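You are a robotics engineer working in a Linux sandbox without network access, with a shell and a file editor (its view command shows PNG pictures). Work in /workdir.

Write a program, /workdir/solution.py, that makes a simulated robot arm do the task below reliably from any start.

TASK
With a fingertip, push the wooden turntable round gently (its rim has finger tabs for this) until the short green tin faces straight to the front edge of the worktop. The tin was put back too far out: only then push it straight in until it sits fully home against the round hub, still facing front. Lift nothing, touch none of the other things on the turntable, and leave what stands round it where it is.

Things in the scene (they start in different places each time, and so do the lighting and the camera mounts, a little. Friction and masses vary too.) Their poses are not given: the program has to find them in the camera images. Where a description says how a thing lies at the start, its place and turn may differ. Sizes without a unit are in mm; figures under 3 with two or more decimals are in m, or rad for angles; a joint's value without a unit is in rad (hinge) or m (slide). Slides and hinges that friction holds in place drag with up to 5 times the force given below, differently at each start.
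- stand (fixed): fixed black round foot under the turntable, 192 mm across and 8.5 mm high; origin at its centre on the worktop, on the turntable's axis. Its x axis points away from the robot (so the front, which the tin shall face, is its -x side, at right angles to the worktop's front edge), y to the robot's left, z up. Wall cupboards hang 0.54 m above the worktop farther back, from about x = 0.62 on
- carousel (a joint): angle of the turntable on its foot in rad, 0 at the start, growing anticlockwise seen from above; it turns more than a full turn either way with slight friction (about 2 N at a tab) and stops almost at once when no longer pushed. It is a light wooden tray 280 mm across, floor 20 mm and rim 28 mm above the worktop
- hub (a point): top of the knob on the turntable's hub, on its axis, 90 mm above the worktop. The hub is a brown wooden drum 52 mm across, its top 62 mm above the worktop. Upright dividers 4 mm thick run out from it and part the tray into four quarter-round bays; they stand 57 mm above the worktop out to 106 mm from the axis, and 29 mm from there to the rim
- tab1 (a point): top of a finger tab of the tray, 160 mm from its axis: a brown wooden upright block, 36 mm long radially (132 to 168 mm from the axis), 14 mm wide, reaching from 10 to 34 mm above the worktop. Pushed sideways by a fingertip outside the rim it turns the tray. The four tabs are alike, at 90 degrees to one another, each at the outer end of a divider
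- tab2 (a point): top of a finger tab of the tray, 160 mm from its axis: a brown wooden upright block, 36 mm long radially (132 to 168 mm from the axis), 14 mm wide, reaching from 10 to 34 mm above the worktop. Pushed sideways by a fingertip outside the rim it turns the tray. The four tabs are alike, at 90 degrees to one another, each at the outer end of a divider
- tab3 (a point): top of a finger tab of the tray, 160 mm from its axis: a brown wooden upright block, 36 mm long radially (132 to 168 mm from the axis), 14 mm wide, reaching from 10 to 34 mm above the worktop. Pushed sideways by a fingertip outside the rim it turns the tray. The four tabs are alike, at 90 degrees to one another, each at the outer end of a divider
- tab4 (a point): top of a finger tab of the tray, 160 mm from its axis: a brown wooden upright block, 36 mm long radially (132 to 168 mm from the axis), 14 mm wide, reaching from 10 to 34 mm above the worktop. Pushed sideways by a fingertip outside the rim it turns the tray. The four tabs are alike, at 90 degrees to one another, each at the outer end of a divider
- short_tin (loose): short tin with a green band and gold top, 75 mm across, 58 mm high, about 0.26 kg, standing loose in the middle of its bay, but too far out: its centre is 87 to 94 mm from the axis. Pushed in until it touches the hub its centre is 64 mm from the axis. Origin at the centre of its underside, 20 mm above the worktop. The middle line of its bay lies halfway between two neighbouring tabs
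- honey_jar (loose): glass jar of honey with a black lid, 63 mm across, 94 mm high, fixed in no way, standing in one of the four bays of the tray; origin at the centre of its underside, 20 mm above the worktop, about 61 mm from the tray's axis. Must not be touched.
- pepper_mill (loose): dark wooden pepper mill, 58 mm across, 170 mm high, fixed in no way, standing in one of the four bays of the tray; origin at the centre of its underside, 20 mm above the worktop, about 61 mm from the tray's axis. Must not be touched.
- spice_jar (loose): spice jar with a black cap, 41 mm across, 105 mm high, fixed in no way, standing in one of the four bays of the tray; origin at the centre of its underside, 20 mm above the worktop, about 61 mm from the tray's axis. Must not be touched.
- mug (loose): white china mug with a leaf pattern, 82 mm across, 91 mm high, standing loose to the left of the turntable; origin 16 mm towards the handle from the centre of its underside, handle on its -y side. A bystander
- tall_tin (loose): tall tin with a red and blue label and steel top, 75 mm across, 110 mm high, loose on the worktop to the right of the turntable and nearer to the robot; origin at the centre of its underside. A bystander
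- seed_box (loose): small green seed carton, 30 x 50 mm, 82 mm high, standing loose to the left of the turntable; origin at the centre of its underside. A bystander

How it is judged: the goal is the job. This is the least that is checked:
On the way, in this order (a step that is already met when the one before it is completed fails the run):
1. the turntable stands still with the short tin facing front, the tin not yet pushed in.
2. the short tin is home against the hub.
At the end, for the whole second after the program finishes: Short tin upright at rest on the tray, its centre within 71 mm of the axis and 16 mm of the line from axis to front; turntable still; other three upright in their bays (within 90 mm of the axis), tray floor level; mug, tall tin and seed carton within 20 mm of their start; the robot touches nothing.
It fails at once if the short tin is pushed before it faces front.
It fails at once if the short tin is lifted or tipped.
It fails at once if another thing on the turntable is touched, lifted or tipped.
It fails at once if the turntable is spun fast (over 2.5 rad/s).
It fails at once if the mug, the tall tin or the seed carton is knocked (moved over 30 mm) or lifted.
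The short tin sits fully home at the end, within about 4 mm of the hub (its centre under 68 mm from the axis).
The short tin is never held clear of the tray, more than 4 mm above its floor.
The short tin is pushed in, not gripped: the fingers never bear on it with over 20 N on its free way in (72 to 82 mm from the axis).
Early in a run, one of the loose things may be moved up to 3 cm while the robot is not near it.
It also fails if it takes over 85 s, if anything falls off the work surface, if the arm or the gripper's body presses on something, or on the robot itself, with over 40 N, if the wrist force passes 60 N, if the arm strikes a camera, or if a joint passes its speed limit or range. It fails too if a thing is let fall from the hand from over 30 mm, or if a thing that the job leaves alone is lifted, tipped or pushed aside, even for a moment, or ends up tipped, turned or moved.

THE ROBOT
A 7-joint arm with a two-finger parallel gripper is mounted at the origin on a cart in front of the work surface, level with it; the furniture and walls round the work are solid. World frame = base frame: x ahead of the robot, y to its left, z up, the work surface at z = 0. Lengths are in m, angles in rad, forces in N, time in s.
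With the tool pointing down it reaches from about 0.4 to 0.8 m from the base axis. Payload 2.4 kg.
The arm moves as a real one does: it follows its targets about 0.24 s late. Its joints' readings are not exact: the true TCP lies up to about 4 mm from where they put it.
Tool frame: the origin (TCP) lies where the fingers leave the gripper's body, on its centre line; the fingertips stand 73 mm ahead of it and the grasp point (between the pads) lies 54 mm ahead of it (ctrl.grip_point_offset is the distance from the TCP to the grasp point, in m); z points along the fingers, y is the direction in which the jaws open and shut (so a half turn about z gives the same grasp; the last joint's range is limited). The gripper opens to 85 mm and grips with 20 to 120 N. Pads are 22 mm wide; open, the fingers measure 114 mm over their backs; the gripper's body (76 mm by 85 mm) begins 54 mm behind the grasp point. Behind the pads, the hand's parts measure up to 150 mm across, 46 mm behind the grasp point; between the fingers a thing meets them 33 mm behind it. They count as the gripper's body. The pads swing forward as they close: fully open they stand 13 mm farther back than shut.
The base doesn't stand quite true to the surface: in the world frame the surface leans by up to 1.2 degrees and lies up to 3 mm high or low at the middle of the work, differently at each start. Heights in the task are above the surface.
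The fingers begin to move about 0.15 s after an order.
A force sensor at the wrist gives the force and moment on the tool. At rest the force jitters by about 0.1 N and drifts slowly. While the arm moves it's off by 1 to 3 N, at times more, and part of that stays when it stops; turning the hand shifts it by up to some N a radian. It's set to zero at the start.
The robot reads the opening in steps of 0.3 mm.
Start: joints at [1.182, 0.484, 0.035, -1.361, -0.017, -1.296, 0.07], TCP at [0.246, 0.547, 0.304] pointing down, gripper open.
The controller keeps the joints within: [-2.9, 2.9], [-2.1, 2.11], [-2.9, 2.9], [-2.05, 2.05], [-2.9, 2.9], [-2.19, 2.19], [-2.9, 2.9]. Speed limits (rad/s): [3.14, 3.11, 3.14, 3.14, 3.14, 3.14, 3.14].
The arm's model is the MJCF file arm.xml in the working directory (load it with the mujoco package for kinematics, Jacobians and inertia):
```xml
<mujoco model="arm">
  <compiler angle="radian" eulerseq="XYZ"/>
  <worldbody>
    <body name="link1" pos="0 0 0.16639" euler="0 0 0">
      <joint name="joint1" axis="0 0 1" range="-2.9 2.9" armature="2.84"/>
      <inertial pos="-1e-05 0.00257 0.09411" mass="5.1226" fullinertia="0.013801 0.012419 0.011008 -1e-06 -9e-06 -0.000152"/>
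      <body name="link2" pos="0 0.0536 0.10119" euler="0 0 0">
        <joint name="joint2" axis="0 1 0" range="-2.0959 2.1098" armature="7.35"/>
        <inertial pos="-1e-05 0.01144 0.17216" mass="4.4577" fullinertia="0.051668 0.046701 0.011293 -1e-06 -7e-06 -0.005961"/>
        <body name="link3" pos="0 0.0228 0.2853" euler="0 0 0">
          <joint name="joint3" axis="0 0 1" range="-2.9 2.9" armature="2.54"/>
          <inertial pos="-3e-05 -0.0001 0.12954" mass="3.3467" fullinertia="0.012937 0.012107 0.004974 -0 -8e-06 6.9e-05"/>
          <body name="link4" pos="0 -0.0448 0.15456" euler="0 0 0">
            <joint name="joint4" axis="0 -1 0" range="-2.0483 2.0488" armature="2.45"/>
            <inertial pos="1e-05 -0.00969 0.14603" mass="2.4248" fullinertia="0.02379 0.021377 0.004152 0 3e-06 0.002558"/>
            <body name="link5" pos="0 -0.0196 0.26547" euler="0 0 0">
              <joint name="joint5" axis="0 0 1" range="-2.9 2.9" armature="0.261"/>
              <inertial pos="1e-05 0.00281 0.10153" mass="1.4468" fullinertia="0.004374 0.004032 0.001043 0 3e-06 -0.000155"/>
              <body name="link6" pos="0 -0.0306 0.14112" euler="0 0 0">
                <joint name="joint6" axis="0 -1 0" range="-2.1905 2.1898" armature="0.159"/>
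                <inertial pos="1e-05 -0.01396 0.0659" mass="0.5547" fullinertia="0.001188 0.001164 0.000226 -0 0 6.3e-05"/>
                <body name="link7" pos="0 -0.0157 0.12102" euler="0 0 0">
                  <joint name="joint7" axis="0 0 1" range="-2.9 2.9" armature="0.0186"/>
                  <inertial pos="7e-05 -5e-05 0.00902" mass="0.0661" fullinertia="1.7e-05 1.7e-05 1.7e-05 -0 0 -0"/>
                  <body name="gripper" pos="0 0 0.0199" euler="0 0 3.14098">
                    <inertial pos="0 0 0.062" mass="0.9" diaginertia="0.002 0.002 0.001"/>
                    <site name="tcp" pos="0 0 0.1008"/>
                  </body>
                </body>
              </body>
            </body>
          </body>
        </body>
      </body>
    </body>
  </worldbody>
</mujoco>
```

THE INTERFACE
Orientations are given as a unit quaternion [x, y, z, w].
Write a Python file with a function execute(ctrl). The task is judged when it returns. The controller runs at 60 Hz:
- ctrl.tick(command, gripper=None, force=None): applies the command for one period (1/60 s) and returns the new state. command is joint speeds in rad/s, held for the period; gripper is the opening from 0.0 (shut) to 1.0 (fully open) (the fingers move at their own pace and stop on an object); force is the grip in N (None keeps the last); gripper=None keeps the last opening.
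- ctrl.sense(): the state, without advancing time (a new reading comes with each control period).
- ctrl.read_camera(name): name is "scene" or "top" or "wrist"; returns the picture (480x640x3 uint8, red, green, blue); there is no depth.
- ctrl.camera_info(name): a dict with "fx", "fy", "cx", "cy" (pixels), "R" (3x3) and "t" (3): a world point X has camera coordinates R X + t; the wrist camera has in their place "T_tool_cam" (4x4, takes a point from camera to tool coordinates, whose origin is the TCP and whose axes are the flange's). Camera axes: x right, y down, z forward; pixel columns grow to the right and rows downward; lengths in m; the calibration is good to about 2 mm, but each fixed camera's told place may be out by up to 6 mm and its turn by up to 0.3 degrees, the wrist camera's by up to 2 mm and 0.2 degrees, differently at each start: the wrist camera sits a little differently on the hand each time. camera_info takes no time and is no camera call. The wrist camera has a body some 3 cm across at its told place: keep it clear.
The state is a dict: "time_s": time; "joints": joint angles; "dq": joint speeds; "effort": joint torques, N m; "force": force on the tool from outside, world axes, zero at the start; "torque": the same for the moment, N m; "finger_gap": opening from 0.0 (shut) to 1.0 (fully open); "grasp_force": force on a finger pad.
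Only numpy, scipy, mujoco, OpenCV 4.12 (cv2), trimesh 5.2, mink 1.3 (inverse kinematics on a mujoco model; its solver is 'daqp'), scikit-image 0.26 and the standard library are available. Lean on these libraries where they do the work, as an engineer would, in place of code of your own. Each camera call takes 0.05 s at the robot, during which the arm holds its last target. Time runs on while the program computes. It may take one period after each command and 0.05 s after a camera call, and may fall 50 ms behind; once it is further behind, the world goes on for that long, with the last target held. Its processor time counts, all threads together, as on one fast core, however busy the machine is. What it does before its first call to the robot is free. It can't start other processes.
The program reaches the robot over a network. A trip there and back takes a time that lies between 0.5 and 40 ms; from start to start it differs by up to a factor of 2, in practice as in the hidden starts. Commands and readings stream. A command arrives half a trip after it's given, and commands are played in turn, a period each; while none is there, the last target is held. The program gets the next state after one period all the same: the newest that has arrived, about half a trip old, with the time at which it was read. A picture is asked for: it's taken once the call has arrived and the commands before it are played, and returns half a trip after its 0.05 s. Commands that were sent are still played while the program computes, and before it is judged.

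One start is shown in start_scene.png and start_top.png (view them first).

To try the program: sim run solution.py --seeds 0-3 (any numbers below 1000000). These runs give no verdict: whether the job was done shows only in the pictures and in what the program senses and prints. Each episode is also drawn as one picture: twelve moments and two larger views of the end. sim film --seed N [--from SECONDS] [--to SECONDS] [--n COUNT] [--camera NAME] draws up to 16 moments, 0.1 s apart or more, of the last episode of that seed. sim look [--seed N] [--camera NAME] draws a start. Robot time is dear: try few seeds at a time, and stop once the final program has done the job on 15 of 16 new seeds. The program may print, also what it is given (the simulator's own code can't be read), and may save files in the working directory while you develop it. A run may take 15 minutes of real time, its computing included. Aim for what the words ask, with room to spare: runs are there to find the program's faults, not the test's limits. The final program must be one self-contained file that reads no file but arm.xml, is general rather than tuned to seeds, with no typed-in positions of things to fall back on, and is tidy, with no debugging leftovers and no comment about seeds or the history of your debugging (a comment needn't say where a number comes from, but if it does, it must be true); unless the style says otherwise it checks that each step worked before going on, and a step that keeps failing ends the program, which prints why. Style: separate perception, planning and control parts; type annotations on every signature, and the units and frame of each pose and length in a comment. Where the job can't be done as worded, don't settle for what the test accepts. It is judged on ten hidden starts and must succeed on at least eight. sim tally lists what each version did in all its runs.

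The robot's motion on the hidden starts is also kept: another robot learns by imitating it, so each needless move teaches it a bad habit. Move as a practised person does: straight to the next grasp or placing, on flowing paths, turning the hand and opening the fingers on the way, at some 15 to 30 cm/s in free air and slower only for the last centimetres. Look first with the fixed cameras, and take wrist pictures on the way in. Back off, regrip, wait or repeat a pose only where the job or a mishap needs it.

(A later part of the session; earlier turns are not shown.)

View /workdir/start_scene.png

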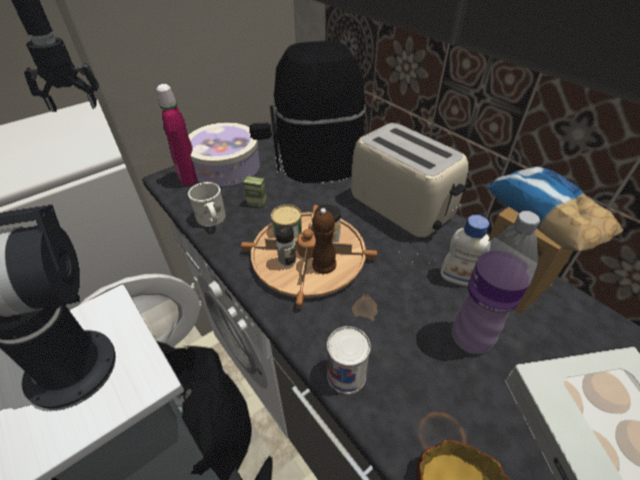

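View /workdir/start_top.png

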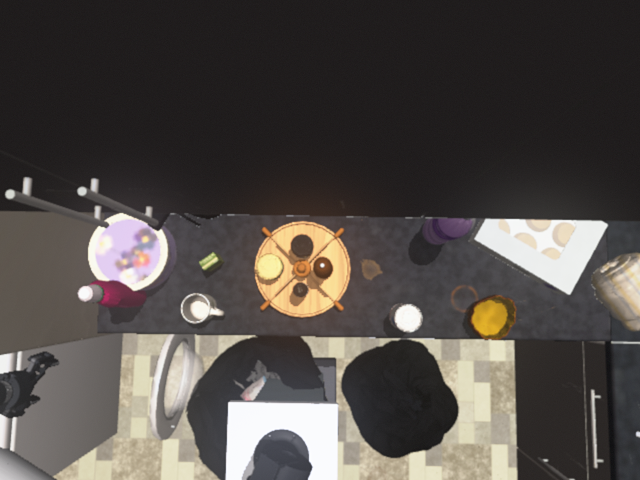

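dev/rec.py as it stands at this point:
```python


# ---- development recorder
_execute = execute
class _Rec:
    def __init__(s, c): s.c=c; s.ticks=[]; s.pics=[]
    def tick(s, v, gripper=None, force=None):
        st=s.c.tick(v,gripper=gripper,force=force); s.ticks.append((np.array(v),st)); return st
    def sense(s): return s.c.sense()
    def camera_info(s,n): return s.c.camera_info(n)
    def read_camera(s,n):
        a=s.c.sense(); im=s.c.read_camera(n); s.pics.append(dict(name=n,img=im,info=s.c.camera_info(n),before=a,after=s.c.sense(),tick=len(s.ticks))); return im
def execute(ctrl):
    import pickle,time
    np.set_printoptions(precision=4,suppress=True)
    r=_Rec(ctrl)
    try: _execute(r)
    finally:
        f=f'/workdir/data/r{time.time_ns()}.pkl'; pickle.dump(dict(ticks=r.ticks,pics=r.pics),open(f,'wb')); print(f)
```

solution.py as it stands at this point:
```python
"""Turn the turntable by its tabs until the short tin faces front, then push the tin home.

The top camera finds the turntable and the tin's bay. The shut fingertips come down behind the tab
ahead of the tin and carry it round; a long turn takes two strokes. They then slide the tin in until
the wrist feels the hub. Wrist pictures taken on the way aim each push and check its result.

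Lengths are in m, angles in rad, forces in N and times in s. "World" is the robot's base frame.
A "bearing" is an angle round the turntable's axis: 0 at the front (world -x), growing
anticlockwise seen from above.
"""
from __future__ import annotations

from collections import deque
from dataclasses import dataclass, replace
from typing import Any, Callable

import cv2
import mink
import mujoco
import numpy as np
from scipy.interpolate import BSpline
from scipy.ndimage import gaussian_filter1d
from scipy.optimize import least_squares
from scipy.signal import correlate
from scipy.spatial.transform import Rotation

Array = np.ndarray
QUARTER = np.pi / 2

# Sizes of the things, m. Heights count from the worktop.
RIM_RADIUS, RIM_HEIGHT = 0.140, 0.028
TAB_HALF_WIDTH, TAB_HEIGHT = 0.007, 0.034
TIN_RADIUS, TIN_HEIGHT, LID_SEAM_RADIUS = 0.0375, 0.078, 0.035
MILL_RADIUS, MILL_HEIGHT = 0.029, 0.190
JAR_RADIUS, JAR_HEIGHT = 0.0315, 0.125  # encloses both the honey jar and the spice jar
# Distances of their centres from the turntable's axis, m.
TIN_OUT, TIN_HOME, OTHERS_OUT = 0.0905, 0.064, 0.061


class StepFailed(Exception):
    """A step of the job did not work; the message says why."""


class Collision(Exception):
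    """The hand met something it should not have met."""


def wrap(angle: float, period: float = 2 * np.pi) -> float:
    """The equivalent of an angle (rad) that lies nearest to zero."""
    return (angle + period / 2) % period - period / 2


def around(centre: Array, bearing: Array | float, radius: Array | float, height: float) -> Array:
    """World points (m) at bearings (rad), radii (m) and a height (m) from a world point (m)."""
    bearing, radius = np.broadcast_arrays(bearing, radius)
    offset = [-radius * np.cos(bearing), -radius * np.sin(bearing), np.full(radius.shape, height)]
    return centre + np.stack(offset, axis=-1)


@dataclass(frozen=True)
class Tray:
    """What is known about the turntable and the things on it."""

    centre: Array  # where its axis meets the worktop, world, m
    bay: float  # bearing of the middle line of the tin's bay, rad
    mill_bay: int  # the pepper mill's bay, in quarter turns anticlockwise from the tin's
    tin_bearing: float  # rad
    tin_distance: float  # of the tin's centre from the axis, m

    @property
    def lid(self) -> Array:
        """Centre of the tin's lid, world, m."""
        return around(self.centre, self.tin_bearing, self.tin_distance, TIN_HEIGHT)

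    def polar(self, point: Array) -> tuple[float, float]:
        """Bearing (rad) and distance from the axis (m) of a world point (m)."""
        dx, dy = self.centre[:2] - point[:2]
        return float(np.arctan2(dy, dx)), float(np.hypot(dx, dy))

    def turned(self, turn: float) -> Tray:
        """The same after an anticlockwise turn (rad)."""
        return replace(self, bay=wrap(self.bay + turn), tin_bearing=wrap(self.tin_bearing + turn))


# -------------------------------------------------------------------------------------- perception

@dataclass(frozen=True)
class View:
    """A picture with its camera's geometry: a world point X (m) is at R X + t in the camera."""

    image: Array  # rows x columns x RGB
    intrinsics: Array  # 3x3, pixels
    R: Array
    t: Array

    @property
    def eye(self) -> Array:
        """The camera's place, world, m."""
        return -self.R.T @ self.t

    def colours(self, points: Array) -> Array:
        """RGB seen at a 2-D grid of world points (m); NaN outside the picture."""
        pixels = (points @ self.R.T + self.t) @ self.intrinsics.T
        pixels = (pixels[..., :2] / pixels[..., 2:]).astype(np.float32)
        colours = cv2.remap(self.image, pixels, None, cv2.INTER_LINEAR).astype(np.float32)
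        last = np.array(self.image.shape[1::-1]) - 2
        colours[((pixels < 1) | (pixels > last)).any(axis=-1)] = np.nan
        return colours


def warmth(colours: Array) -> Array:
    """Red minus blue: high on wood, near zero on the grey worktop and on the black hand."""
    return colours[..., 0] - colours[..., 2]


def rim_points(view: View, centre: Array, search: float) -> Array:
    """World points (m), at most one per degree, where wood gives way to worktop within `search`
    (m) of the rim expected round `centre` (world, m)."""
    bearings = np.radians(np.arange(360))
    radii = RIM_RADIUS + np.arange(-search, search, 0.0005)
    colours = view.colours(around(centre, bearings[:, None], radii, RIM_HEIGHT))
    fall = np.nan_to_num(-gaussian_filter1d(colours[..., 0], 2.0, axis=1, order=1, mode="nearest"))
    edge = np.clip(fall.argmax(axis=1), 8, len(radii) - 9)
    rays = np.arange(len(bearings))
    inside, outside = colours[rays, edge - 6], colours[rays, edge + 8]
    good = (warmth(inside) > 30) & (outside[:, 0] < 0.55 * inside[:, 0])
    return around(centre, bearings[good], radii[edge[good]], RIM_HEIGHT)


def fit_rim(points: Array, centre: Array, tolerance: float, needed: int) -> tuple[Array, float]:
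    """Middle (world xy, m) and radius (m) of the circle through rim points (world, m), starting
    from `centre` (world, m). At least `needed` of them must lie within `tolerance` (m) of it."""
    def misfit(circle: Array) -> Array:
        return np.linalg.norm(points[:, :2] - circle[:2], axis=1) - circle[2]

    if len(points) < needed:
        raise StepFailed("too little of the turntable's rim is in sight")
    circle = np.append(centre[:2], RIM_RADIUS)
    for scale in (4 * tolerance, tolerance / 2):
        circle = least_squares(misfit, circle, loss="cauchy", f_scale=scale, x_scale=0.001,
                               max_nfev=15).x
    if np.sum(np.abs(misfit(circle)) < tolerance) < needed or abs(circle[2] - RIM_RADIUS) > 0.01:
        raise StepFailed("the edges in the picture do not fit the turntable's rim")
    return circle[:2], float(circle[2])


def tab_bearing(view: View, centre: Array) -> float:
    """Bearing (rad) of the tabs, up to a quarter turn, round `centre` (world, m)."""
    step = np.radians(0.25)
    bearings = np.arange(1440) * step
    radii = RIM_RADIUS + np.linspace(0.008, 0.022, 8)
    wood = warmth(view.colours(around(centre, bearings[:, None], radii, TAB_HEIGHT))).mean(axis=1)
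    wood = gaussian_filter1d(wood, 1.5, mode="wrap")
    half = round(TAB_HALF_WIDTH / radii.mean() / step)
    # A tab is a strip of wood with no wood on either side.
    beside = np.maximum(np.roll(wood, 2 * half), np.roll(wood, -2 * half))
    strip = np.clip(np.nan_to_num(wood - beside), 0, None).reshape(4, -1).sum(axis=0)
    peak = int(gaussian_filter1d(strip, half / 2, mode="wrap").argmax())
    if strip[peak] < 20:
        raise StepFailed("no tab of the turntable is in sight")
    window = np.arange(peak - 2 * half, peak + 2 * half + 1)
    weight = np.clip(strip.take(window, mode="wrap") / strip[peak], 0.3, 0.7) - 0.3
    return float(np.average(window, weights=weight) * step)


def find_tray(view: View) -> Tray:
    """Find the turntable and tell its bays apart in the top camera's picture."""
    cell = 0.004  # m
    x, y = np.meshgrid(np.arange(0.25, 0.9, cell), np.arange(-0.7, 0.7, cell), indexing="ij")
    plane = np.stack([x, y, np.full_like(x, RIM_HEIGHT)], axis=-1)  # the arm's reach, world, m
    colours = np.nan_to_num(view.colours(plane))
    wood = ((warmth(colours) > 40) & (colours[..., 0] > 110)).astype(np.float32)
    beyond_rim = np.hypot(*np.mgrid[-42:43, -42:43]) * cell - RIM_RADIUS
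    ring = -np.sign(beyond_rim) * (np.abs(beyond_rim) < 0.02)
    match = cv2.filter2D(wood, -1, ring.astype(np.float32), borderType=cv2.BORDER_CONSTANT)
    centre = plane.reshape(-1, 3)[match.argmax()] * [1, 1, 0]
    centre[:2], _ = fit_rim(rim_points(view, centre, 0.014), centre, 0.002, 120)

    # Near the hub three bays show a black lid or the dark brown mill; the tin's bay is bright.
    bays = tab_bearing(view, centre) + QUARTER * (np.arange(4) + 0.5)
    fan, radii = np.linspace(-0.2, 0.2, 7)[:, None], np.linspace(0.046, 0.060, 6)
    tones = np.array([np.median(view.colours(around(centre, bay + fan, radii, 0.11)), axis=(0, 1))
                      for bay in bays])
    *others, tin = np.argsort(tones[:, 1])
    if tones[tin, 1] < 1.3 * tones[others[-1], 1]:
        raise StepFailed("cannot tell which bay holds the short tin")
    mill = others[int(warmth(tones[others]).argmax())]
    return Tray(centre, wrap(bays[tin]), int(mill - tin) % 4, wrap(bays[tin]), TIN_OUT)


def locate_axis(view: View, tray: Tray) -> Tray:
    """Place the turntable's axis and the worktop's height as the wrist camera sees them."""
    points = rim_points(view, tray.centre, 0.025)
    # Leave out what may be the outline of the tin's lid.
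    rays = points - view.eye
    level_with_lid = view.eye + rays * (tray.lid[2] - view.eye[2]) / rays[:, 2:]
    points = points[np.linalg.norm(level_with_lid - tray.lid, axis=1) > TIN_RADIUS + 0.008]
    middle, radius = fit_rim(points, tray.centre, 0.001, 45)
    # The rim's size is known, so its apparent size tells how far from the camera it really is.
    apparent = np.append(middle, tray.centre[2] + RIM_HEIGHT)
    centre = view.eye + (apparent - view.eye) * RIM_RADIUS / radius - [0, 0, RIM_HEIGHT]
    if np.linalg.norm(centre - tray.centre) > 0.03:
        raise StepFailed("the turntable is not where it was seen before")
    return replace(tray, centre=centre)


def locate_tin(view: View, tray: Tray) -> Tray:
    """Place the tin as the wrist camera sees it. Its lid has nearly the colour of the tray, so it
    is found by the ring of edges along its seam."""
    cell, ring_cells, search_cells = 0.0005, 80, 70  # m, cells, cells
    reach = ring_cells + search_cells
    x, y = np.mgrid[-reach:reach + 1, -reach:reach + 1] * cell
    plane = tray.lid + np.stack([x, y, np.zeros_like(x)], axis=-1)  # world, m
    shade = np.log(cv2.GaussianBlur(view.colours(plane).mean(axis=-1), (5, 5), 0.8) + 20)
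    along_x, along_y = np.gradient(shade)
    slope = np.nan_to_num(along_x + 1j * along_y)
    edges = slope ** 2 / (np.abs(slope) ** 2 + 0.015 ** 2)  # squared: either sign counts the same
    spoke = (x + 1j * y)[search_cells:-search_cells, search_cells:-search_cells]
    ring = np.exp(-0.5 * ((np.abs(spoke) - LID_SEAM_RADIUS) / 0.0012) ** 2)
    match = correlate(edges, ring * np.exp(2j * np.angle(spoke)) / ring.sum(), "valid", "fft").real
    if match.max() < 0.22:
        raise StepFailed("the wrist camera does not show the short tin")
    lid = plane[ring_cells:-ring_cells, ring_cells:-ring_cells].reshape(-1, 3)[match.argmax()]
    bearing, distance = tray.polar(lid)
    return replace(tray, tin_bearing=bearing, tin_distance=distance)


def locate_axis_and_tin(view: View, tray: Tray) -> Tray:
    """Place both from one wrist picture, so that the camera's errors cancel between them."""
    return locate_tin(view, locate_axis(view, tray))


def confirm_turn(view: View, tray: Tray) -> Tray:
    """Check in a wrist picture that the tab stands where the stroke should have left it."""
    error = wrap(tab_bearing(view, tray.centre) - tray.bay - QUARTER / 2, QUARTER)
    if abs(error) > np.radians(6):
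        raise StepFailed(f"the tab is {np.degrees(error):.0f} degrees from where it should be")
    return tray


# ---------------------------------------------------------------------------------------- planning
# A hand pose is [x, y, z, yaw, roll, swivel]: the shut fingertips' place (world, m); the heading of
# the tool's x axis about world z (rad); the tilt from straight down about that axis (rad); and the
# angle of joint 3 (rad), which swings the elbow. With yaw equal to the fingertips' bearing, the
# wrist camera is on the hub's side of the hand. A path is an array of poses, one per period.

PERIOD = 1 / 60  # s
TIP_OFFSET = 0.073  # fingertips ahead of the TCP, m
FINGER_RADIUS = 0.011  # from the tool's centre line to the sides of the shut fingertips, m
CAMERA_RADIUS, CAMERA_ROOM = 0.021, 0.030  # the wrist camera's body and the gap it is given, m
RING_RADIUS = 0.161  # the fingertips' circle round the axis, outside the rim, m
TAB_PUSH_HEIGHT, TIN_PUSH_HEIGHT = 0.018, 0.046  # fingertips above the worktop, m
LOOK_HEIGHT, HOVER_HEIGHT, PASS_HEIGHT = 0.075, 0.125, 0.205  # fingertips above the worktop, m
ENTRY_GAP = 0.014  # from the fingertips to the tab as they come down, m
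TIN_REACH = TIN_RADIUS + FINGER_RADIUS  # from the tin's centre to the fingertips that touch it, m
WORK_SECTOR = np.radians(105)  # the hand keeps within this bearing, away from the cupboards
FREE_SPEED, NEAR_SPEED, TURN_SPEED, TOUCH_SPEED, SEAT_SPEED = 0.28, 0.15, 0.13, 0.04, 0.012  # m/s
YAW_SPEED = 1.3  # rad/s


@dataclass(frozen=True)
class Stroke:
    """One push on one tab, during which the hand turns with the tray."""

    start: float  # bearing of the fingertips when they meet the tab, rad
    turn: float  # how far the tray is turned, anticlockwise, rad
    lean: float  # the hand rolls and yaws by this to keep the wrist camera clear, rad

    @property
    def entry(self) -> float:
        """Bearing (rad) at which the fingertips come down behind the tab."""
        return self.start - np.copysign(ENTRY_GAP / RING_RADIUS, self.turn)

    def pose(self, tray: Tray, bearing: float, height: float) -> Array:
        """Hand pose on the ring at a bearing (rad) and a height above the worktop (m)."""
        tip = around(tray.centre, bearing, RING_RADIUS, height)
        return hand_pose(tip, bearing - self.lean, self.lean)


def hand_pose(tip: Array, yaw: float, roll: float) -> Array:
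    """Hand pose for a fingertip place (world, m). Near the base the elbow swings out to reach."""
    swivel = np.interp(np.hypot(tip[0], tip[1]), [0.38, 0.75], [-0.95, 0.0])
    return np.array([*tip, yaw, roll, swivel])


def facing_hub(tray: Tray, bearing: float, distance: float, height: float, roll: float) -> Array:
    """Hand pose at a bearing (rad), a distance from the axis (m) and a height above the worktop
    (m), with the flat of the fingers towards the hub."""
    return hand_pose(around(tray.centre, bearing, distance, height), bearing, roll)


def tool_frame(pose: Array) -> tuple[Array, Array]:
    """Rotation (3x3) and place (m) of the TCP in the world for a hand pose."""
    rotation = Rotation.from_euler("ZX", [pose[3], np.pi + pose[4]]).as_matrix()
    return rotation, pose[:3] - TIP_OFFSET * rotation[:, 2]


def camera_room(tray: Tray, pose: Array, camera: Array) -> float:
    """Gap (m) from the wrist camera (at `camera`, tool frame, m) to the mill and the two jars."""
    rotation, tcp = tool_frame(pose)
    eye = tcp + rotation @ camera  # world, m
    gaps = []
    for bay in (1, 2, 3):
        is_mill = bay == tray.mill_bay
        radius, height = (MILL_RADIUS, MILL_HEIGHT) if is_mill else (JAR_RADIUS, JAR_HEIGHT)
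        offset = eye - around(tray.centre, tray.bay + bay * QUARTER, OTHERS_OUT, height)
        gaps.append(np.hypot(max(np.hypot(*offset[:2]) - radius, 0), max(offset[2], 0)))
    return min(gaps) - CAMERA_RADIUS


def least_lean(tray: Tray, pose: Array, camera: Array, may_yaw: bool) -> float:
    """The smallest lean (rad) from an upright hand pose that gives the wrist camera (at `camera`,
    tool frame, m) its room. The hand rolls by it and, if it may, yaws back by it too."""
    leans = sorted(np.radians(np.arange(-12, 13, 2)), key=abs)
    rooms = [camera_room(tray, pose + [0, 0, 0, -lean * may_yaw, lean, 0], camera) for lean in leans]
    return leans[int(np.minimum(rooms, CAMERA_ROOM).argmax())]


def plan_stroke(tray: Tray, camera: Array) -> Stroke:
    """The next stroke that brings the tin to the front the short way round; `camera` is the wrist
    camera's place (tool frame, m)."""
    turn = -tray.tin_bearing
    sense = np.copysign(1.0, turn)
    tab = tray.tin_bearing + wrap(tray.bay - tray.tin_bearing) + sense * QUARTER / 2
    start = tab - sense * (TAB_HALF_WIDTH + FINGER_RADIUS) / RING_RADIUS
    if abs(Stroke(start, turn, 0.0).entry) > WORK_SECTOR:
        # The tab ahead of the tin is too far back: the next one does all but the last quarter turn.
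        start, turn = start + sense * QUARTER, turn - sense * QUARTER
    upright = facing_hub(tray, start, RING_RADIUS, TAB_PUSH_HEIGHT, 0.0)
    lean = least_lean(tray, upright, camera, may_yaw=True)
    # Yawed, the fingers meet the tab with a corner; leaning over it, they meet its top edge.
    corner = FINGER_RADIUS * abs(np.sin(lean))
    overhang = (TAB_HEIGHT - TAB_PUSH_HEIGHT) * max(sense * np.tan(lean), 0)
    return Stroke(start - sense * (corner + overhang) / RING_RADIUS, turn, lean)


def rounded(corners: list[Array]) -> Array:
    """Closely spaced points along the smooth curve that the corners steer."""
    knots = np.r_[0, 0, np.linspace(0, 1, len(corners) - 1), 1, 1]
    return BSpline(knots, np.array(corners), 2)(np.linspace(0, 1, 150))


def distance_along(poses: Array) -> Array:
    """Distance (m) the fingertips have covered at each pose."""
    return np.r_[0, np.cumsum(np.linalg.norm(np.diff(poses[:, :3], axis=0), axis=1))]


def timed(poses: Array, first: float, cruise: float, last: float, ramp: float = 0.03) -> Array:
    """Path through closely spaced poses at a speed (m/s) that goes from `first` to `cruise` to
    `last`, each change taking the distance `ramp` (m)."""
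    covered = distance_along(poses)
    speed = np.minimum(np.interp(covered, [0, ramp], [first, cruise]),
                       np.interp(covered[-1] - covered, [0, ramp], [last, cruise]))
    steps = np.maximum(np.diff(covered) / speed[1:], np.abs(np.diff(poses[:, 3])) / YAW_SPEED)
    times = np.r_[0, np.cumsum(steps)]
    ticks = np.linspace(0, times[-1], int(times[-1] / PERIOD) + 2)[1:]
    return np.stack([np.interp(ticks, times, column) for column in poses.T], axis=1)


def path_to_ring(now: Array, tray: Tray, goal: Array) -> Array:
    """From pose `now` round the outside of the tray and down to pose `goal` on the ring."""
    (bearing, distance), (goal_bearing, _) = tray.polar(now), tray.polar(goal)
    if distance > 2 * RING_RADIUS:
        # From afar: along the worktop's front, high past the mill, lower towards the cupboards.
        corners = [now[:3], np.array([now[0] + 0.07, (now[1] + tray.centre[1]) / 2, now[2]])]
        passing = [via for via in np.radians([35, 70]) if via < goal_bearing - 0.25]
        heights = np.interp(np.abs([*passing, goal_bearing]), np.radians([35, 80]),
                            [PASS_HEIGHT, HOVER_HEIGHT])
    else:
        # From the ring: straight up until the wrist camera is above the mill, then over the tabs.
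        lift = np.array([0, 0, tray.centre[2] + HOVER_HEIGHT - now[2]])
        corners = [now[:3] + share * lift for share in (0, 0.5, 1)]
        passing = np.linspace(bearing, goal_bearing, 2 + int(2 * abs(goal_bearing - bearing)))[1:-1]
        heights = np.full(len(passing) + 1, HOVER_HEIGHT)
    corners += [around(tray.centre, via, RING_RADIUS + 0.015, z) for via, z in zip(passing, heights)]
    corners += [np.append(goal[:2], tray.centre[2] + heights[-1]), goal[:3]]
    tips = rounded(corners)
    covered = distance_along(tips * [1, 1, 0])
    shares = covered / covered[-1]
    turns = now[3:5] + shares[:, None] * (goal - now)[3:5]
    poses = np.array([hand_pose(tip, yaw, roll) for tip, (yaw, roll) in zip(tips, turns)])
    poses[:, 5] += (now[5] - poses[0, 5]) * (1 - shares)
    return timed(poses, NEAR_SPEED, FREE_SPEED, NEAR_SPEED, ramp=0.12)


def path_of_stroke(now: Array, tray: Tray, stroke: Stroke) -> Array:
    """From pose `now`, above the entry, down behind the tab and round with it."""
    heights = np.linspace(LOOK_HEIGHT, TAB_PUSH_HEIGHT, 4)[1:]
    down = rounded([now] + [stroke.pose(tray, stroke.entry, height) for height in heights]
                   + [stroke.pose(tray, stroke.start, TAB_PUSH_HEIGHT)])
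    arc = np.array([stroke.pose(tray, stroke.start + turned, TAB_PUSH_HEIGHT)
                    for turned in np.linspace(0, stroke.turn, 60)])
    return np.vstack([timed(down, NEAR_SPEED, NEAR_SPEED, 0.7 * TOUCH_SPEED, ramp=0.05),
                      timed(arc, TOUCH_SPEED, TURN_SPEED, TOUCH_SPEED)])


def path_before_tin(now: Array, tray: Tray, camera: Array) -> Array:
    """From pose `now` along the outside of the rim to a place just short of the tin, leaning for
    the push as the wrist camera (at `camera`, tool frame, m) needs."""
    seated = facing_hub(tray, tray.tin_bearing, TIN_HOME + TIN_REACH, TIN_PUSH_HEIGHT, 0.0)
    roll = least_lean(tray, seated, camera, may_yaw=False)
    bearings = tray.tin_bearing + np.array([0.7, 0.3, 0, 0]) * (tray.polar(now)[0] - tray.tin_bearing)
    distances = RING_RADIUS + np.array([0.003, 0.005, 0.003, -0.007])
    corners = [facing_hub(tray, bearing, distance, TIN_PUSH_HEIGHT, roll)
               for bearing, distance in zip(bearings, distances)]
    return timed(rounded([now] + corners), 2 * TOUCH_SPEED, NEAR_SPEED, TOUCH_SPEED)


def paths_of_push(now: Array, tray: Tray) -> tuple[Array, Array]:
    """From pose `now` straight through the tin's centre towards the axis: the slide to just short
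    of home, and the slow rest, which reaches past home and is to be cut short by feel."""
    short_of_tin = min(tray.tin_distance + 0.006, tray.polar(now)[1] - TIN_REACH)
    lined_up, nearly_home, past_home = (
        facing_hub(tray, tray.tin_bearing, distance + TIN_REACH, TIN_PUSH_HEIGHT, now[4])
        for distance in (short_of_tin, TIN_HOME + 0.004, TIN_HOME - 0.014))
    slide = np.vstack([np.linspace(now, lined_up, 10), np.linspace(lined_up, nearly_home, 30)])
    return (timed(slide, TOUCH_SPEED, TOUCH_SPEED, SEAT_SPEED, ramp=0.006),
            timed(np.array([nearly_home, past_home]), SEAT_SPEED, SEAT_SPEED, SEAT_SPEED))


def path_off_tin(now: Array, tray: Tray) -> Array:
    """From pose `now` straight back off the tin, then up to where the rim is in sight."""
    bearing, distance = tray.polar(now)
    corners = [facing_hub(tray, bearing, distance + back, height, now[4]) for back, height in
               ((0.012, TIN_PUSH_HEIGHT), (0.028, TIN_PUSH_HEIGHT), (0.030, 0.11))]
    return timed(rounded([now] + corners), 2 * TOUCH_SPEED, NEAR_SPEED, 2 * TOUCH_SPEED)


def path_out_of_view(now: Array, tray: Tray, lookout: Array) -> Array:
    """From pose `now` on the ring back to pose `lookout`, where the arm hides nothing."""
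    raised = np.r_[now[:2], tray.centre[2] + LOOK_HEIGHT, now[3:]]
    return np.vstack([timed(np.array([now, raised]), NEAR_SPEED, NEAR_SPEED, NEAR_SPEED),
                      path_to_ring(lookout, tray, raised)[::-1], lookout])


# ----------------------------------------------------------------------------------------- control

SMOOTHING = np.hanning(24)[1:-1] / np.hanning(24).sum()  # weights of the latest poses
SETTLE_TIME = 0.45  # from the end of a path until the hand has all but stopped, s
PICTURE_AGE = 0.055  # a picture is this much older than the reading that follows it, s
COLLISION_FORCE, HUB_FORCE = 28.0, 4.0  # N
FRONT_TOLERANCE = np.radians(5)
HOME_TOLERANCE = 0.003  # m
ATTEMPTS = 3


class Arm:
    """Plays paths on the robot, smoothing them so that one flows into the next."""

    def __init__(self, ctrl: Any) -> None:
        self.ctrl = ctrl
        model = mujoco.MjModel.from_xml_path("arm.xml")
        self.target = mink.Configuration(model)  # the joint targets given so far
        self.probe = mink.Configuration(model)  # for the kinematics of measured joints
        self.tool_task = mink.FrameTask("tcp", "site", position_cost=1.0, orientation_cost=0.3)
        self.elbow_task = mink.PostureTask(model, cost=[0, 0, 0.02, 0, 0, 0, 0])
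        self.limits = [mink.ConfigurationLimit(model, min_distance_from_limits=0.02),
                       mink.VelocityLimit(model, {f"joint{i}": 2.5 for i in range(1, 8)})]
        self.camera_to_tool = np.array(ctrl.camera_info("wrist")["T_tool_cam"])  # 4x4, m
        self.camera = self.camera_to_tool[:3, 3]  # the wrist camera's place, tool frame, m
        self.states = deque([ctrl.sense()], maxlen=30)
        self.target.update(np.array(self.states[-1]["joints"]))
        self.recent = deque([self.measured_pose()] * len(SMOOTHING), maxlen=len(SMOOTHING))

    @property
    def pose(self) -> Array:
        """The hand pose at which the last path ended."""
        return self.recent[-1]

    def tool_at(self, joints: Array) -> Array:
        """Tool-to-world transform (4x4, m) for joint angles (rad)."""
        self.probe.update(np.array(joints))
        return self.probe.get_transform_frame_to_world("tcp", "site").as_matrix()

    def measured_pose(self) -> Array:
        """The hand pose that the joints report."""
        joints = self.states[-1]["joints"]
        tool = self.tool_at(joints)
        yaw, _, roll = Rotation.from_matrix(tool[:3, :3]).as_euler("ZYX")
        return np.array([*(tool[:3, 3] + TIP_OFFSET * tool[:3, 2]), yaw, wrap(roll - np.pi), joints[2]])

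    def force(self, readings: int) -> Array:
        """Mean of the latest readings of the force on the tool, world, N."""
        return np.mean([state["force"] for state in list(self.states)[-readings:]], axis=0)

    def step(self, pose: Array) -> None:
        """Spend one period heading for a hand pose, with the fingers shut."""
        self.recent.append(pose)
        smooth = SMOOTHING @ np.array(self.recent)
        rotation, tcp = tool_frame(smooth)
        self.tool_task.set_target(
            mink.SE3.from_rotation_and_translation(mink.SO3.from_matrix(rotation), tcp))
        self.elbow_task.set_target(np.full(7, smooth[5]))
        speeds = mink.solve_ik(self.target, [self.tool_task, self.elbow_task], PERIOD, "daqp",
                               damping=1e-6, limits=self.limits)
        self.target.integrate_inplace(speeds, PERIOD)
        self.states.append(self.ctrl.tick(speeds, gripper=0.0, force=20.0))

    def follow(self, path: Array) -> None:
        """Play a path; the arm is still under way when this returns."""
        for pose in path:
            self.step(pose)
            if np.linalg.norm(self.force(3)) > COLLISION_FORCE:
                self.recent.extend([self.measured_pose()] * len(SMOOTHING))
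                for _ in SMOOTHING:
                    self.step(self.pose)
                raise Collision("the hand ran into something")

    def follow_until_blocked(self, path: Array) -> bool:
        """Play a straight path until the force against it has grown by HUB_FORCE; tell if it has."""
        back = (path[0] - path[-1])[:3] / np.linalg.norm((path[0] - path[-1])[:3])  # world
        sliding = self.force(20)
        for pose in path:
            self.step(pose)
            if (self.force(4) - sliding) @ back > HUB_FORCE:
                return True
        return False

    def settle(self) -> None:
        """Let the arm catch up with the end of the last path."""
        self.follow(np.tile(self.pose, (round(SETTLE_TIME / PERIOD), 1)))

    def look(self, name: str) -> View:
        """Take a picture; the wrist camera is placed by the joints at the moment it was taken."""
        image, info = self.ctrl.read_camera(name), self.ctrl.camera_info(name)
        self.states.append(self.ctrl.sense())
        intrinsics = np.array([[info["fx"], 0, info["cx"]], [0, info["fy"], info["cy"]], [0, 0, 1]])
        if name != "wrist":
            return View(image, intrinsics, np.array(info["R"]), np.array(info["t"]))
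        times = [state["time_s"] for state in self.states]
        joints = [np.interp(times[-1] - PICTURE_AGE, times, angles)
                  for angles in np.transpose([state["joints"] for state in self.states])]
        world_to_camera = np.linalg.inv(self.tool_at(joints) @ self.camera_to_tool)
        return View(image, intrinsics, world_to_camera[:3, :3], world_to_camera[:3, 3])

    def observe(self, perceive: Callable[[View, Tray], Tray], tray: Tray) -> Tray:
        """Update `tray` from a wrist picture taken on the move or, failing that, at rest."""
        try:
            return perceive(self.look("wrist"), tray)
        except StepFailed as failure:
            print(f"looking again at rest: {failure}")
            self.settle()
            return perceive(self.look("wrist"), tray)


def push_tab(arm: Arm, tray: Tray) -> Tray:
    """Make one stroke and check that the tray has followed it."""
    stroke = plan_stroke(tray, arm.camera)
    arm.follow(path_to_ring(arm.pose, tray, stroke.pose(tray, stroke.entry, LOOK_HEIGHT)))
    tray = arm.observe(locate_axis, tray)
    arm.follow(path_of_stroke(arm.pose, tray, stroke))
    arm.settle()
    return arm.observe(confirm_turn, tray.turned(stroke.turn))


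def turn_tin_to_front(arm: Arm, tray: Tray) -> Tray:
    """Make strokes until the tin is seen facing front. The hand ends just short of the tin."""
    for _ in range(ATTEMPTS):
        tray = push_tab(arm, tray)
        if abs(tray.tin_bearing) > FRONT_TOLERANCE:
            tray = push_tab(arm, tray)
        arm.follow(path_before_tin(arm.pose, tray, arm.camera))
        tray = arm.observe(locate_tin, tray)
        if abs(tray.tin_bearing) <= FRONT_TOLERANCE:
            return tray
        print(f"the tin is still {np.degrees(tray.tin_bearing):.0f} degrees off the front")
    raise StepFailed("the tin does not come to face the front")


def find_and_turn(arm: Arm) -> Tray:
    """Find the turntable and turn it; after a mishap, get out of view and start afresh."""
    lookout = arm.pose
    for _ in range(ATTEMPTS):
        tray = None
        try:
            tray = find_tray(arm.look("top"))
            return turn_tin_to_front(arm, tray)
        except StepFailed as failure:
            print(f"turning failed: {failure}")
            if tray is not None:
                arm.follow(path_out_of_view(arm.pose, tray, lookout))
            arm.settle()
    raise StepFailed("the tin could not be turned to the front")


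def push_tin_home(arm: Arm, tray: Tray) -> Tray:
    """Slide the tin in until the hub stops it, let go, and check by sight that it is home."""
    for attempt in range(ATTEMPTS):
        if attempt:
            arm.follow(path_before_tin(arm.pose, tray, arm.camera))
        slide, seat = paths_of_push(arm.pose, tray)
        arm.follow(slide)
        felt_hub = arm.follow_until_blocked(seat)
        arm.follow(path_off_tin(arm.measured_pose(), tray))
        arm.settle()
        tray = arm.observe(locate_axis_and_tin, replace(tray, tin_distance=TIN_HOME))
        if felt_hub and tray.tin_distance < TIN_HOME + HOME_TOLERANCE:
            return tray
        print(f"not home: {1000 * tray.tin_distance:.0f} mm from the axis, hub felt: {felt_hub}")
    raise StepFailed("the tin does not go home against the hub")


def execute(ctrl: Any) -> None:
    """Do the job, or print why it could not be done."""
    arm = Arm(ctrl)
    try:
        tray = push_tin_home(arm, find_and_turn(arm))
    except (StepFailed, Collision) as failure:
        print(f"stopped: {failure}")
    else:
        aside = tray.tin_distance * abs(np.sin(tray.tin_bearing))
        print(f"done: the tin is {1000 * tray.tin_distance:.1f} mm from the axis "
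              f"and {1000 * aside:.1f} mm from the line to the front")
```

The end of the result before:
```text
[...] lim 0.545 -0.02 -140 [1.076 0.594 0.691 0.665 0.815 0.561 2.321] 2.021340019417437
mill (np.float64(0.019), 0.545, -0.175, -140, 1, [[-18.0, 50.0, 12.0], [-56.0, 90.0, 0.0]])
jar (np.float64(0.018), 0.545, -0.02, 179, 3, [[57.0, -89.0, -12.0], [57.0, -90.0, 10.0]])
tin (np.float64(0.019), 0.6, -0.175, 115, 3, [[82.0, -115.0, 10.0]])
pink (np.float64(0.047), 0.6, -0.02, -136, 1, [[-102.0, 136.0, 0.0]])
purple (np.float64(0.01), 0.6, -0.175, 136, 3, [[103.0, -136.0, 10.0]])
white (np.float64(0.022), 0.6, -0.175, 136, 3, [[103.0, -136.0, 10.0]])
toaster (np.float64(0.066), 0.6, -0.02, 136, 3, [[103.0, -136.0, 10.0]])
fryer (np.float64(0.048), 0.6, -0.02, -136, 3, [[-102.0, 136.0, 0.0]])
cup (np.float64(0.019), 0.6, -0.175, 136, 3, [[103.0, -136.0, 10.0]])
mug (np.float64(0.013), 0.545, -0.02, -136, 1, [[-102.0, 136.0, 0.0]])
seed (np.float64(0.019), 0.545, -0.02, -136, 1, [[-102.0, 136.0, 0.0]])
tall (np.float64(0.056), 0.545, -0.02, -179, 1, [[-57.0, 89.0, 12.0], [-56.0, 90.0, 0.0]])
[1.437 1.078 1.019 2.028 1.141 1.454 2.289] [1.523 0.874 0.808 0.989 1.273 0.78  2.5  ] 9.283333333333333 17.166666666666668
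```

```bash
cd /workdir; sed -i 's/^YAW_SPEED = 1.3/YAW_SPEED = 1.15/' solution.py; mkdir -p old; mv data/r*.pkl old/
cat > dev/rec.py <<'E'


# ---- development recorder
_execute = execute
def _spy(name):
    fn=globals()[name]
    def w(*a):
        r=fn(*a)
        if isinstance(r,Tray): print(f'{name}: c={r.centre*1000} bay={np.degrees(r.bay):.1f} mill={r.mill_bay} tin={np.degrees(r.tin_bearing):.1f} {r.tin_distance*1000:.1f}')
        else: print(name,np.degrees([r.entry,r.turn,r.lean]))
        return r
    globals()[name]=w
for _n in ('find_tray','locate_axis','locate_tin','plan_stroke'): _spy(_n)
class _Rec:
    def __init__(s, c): s.c=c; s.ticks=[]; s.pics=[]
    def tick(s, v, gripper=None, force=None):
        st=s.c.tick(v,gripper=gripper,force=force); s.ticks.append((np.array(v),st)); return st
    def sense(s): return s.c.sense()
    def camera_info(s,n): return s.c.camera_info(n)
    def read_camera(s,n):
        a=s.c.sense(); im=s.c.read_camera(n); s.pics.append(dict(name=n,img=im,info=s.c.camera_info(n),before=a,after=s.c.sense(),tick=len(s.ticks))); return im
def execute(ctrl):
    import pickle,time
    np.set_printoptions(precision=1,suppress=True)
    r=_Rec(ctrl)
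    try: _execute(r)
    finally:
        r.read_camera('top')
        f=f'/workdir/data/r{time.time_ns()}.pkl'; pickle.dump(dict(ticks=r.ticks,pics=r.pics),open(f,'wb')); print(f)
E
cat solution.py dev/rec.py > dev/run.py; sim run dev/run.py --seeds 0,3,6,7
```

```text
seed 0: ran (17.26 s)
  peaks (forces smoothed over 0.04 s; joint_speed as a share of its limit): {'wrist_N': 16.85, 'joint_speed': 0.53}
  printed:
    find_tray: c=[ 590.4 -103.7    0. ] bay=-150.5 mill=2 tin=-150.5 90.5
    plan_stroke [-27.5  60.5   4. ]
    locate_axis: c=[ 585.  -101.2   -0.6] bay=-150.5 mill=2 tin=-150.5 90.5
    plan_stroke [-56.4  90.    0. ]
    locate_axis: c=[ 585.5 -102.1   -0. ] bay=-90.0 mill=2 tin=-90.0 90.5
    locate_tin: c=[ 585.5 -102.1   -0. ] bay=0.0 mill=2 tin=0.0 90.5
    locate_axis: c=[ 584.9 -102.1   -1.3] bay=0.0 mill=2 tin=0.0 64.0
    locate_tin: c=[ 584.9 -102.1   -1.3] bay=0.0 mill=2 tin=-0.4 64.0
    done: the tin is 64.0 mm from the axis and 0.5 mm from the line to the front
    /workdir/data/r1799223886829073259.pkl
seed 3: ran (22.24 s)
  peaks (forces smoothed over 0.04 s; joint_speed as a share of its limit): {'wrist_N': 13.65, 'joint_speed': 0.65}
  printed:
    find_tray: c=[ 556.4 -159.4    0. ] bay=174.2 mill=3 tin=174.2 90.5
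    plan_stroke [ 52.6 -84.2 -12. ]
    locate_axis: c=[ 555.9 -151.7   -6.5] bay=174.2 mill=3 tin=174.2 90.5
    plan_stroke [ 57.1 -90.   10. ]
    locate_axis: c=[ 556.2 -151.5   -7.2] bay=90.0 mill=3 tin=90.0 90.5
    locate_tin: c=[ 556.2 -151.5   -7.2] bay=0.0 mill=3 tin=-0.6 95.5
    locate_axis: c=[ 556.8 -151.4   -6.9] bay=0.0 mill=3 tin=-0.6 64.0
    locate_tin: c=[ 556.8 -151.4   -6.9] bay=0.0 mill=3 tin=0.7 67.0
    not home: 67 mm from the axis, hub felt: True
    locate_axis: c=[ 556.8 -151.5   -6.6] bay=0.0 mill=3 tin=0.7 64.0
    locate_tin: c=[ 556.8 -151.5   -6.6] bay=0.0 mill=3 tin=0.7 67.0
    done: the tin is 67.0 mm from the axis and 0.8 mm from the line to the front
    /workdir/data/r1799223889258419247.pkl
seed 6: ran (13.21 s)
  peaks (forces smoothed over 0.04 s; joint_speed as a share of its limit): {'wrist_N': 12.39, 'joint_speed': 0.38}
  printed:
    find_tray: c=[ 577.4 -111.     0. ] bay=-131.2 mill=3 tin=-131.2 90.5
    plan_stroke [-97.6 131.2   0. ]
    locate_axis: c=[ 575.3 -106.8    0.6] bay=-131.2 mill=3 tin=-131.2 90.5
    locate_tin: c=[ 575.3 -106.8    0.6] bay=0.0 mill=3 tin=-0.9 92.5
    locate_axis: c=[ 575.3 -106.8   -0.2] bay=0.0 mill=3 tin=-0.9 64.0
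    locate_tin: c=[ 575.3 -106.8   -0.2] bay=0.0 mill=3 tin=-0.9 63.5
    done: the tin is 63.5 mm from the axis and 1.0 mm from the line to the front
    /workdir/data/r1799223885119870177.pkl
seed 7: ran (11.07 s)
  peaks (forces smoothed over 0.04 s; joint_speed as a share of its limit): {'wrist_N': 16.59, 'joint_speed': 0.37}
  printed:
    find_tray: c=[588.4 -32.2   0. ] bay=41.8 mill=2 tin=41.8 90.5
    plan_stroke [  8.6 -41.8   6. ]
    locate_axis: c=[585.1 -29.1   0.5] bay=41.8 mill=2 tin=41.8 90.5
    locate_tin: c=[585.1 -29.1   0.5] bay=0.0 mill=2 tin=-0.3 89.5
    locate_axis: c=[585.5 -29.7  -1.4] bay=0.0 mill=2 tin=-0.3 64.0
    locate_tin: c=[585.5 -29.7  -1.4] bay=0.0 mill=2 tin=0.1 64.5
    done: the tin is 64.5 mm from the axis and 0.1 mm from the line to the front
    /workdir/data/r1799223884214823149.pkl
seed 0 drawn, picture: /workdir/pics/film_14_0.png
seed 3 drawn, picture: /workdir/pics/film_14_3.png
seed 6 drawn, picture: /workdir/pics/film_14_6.png
seed 7 drawn, picture: /workdir/pics/film_14_7.png
4 run
```

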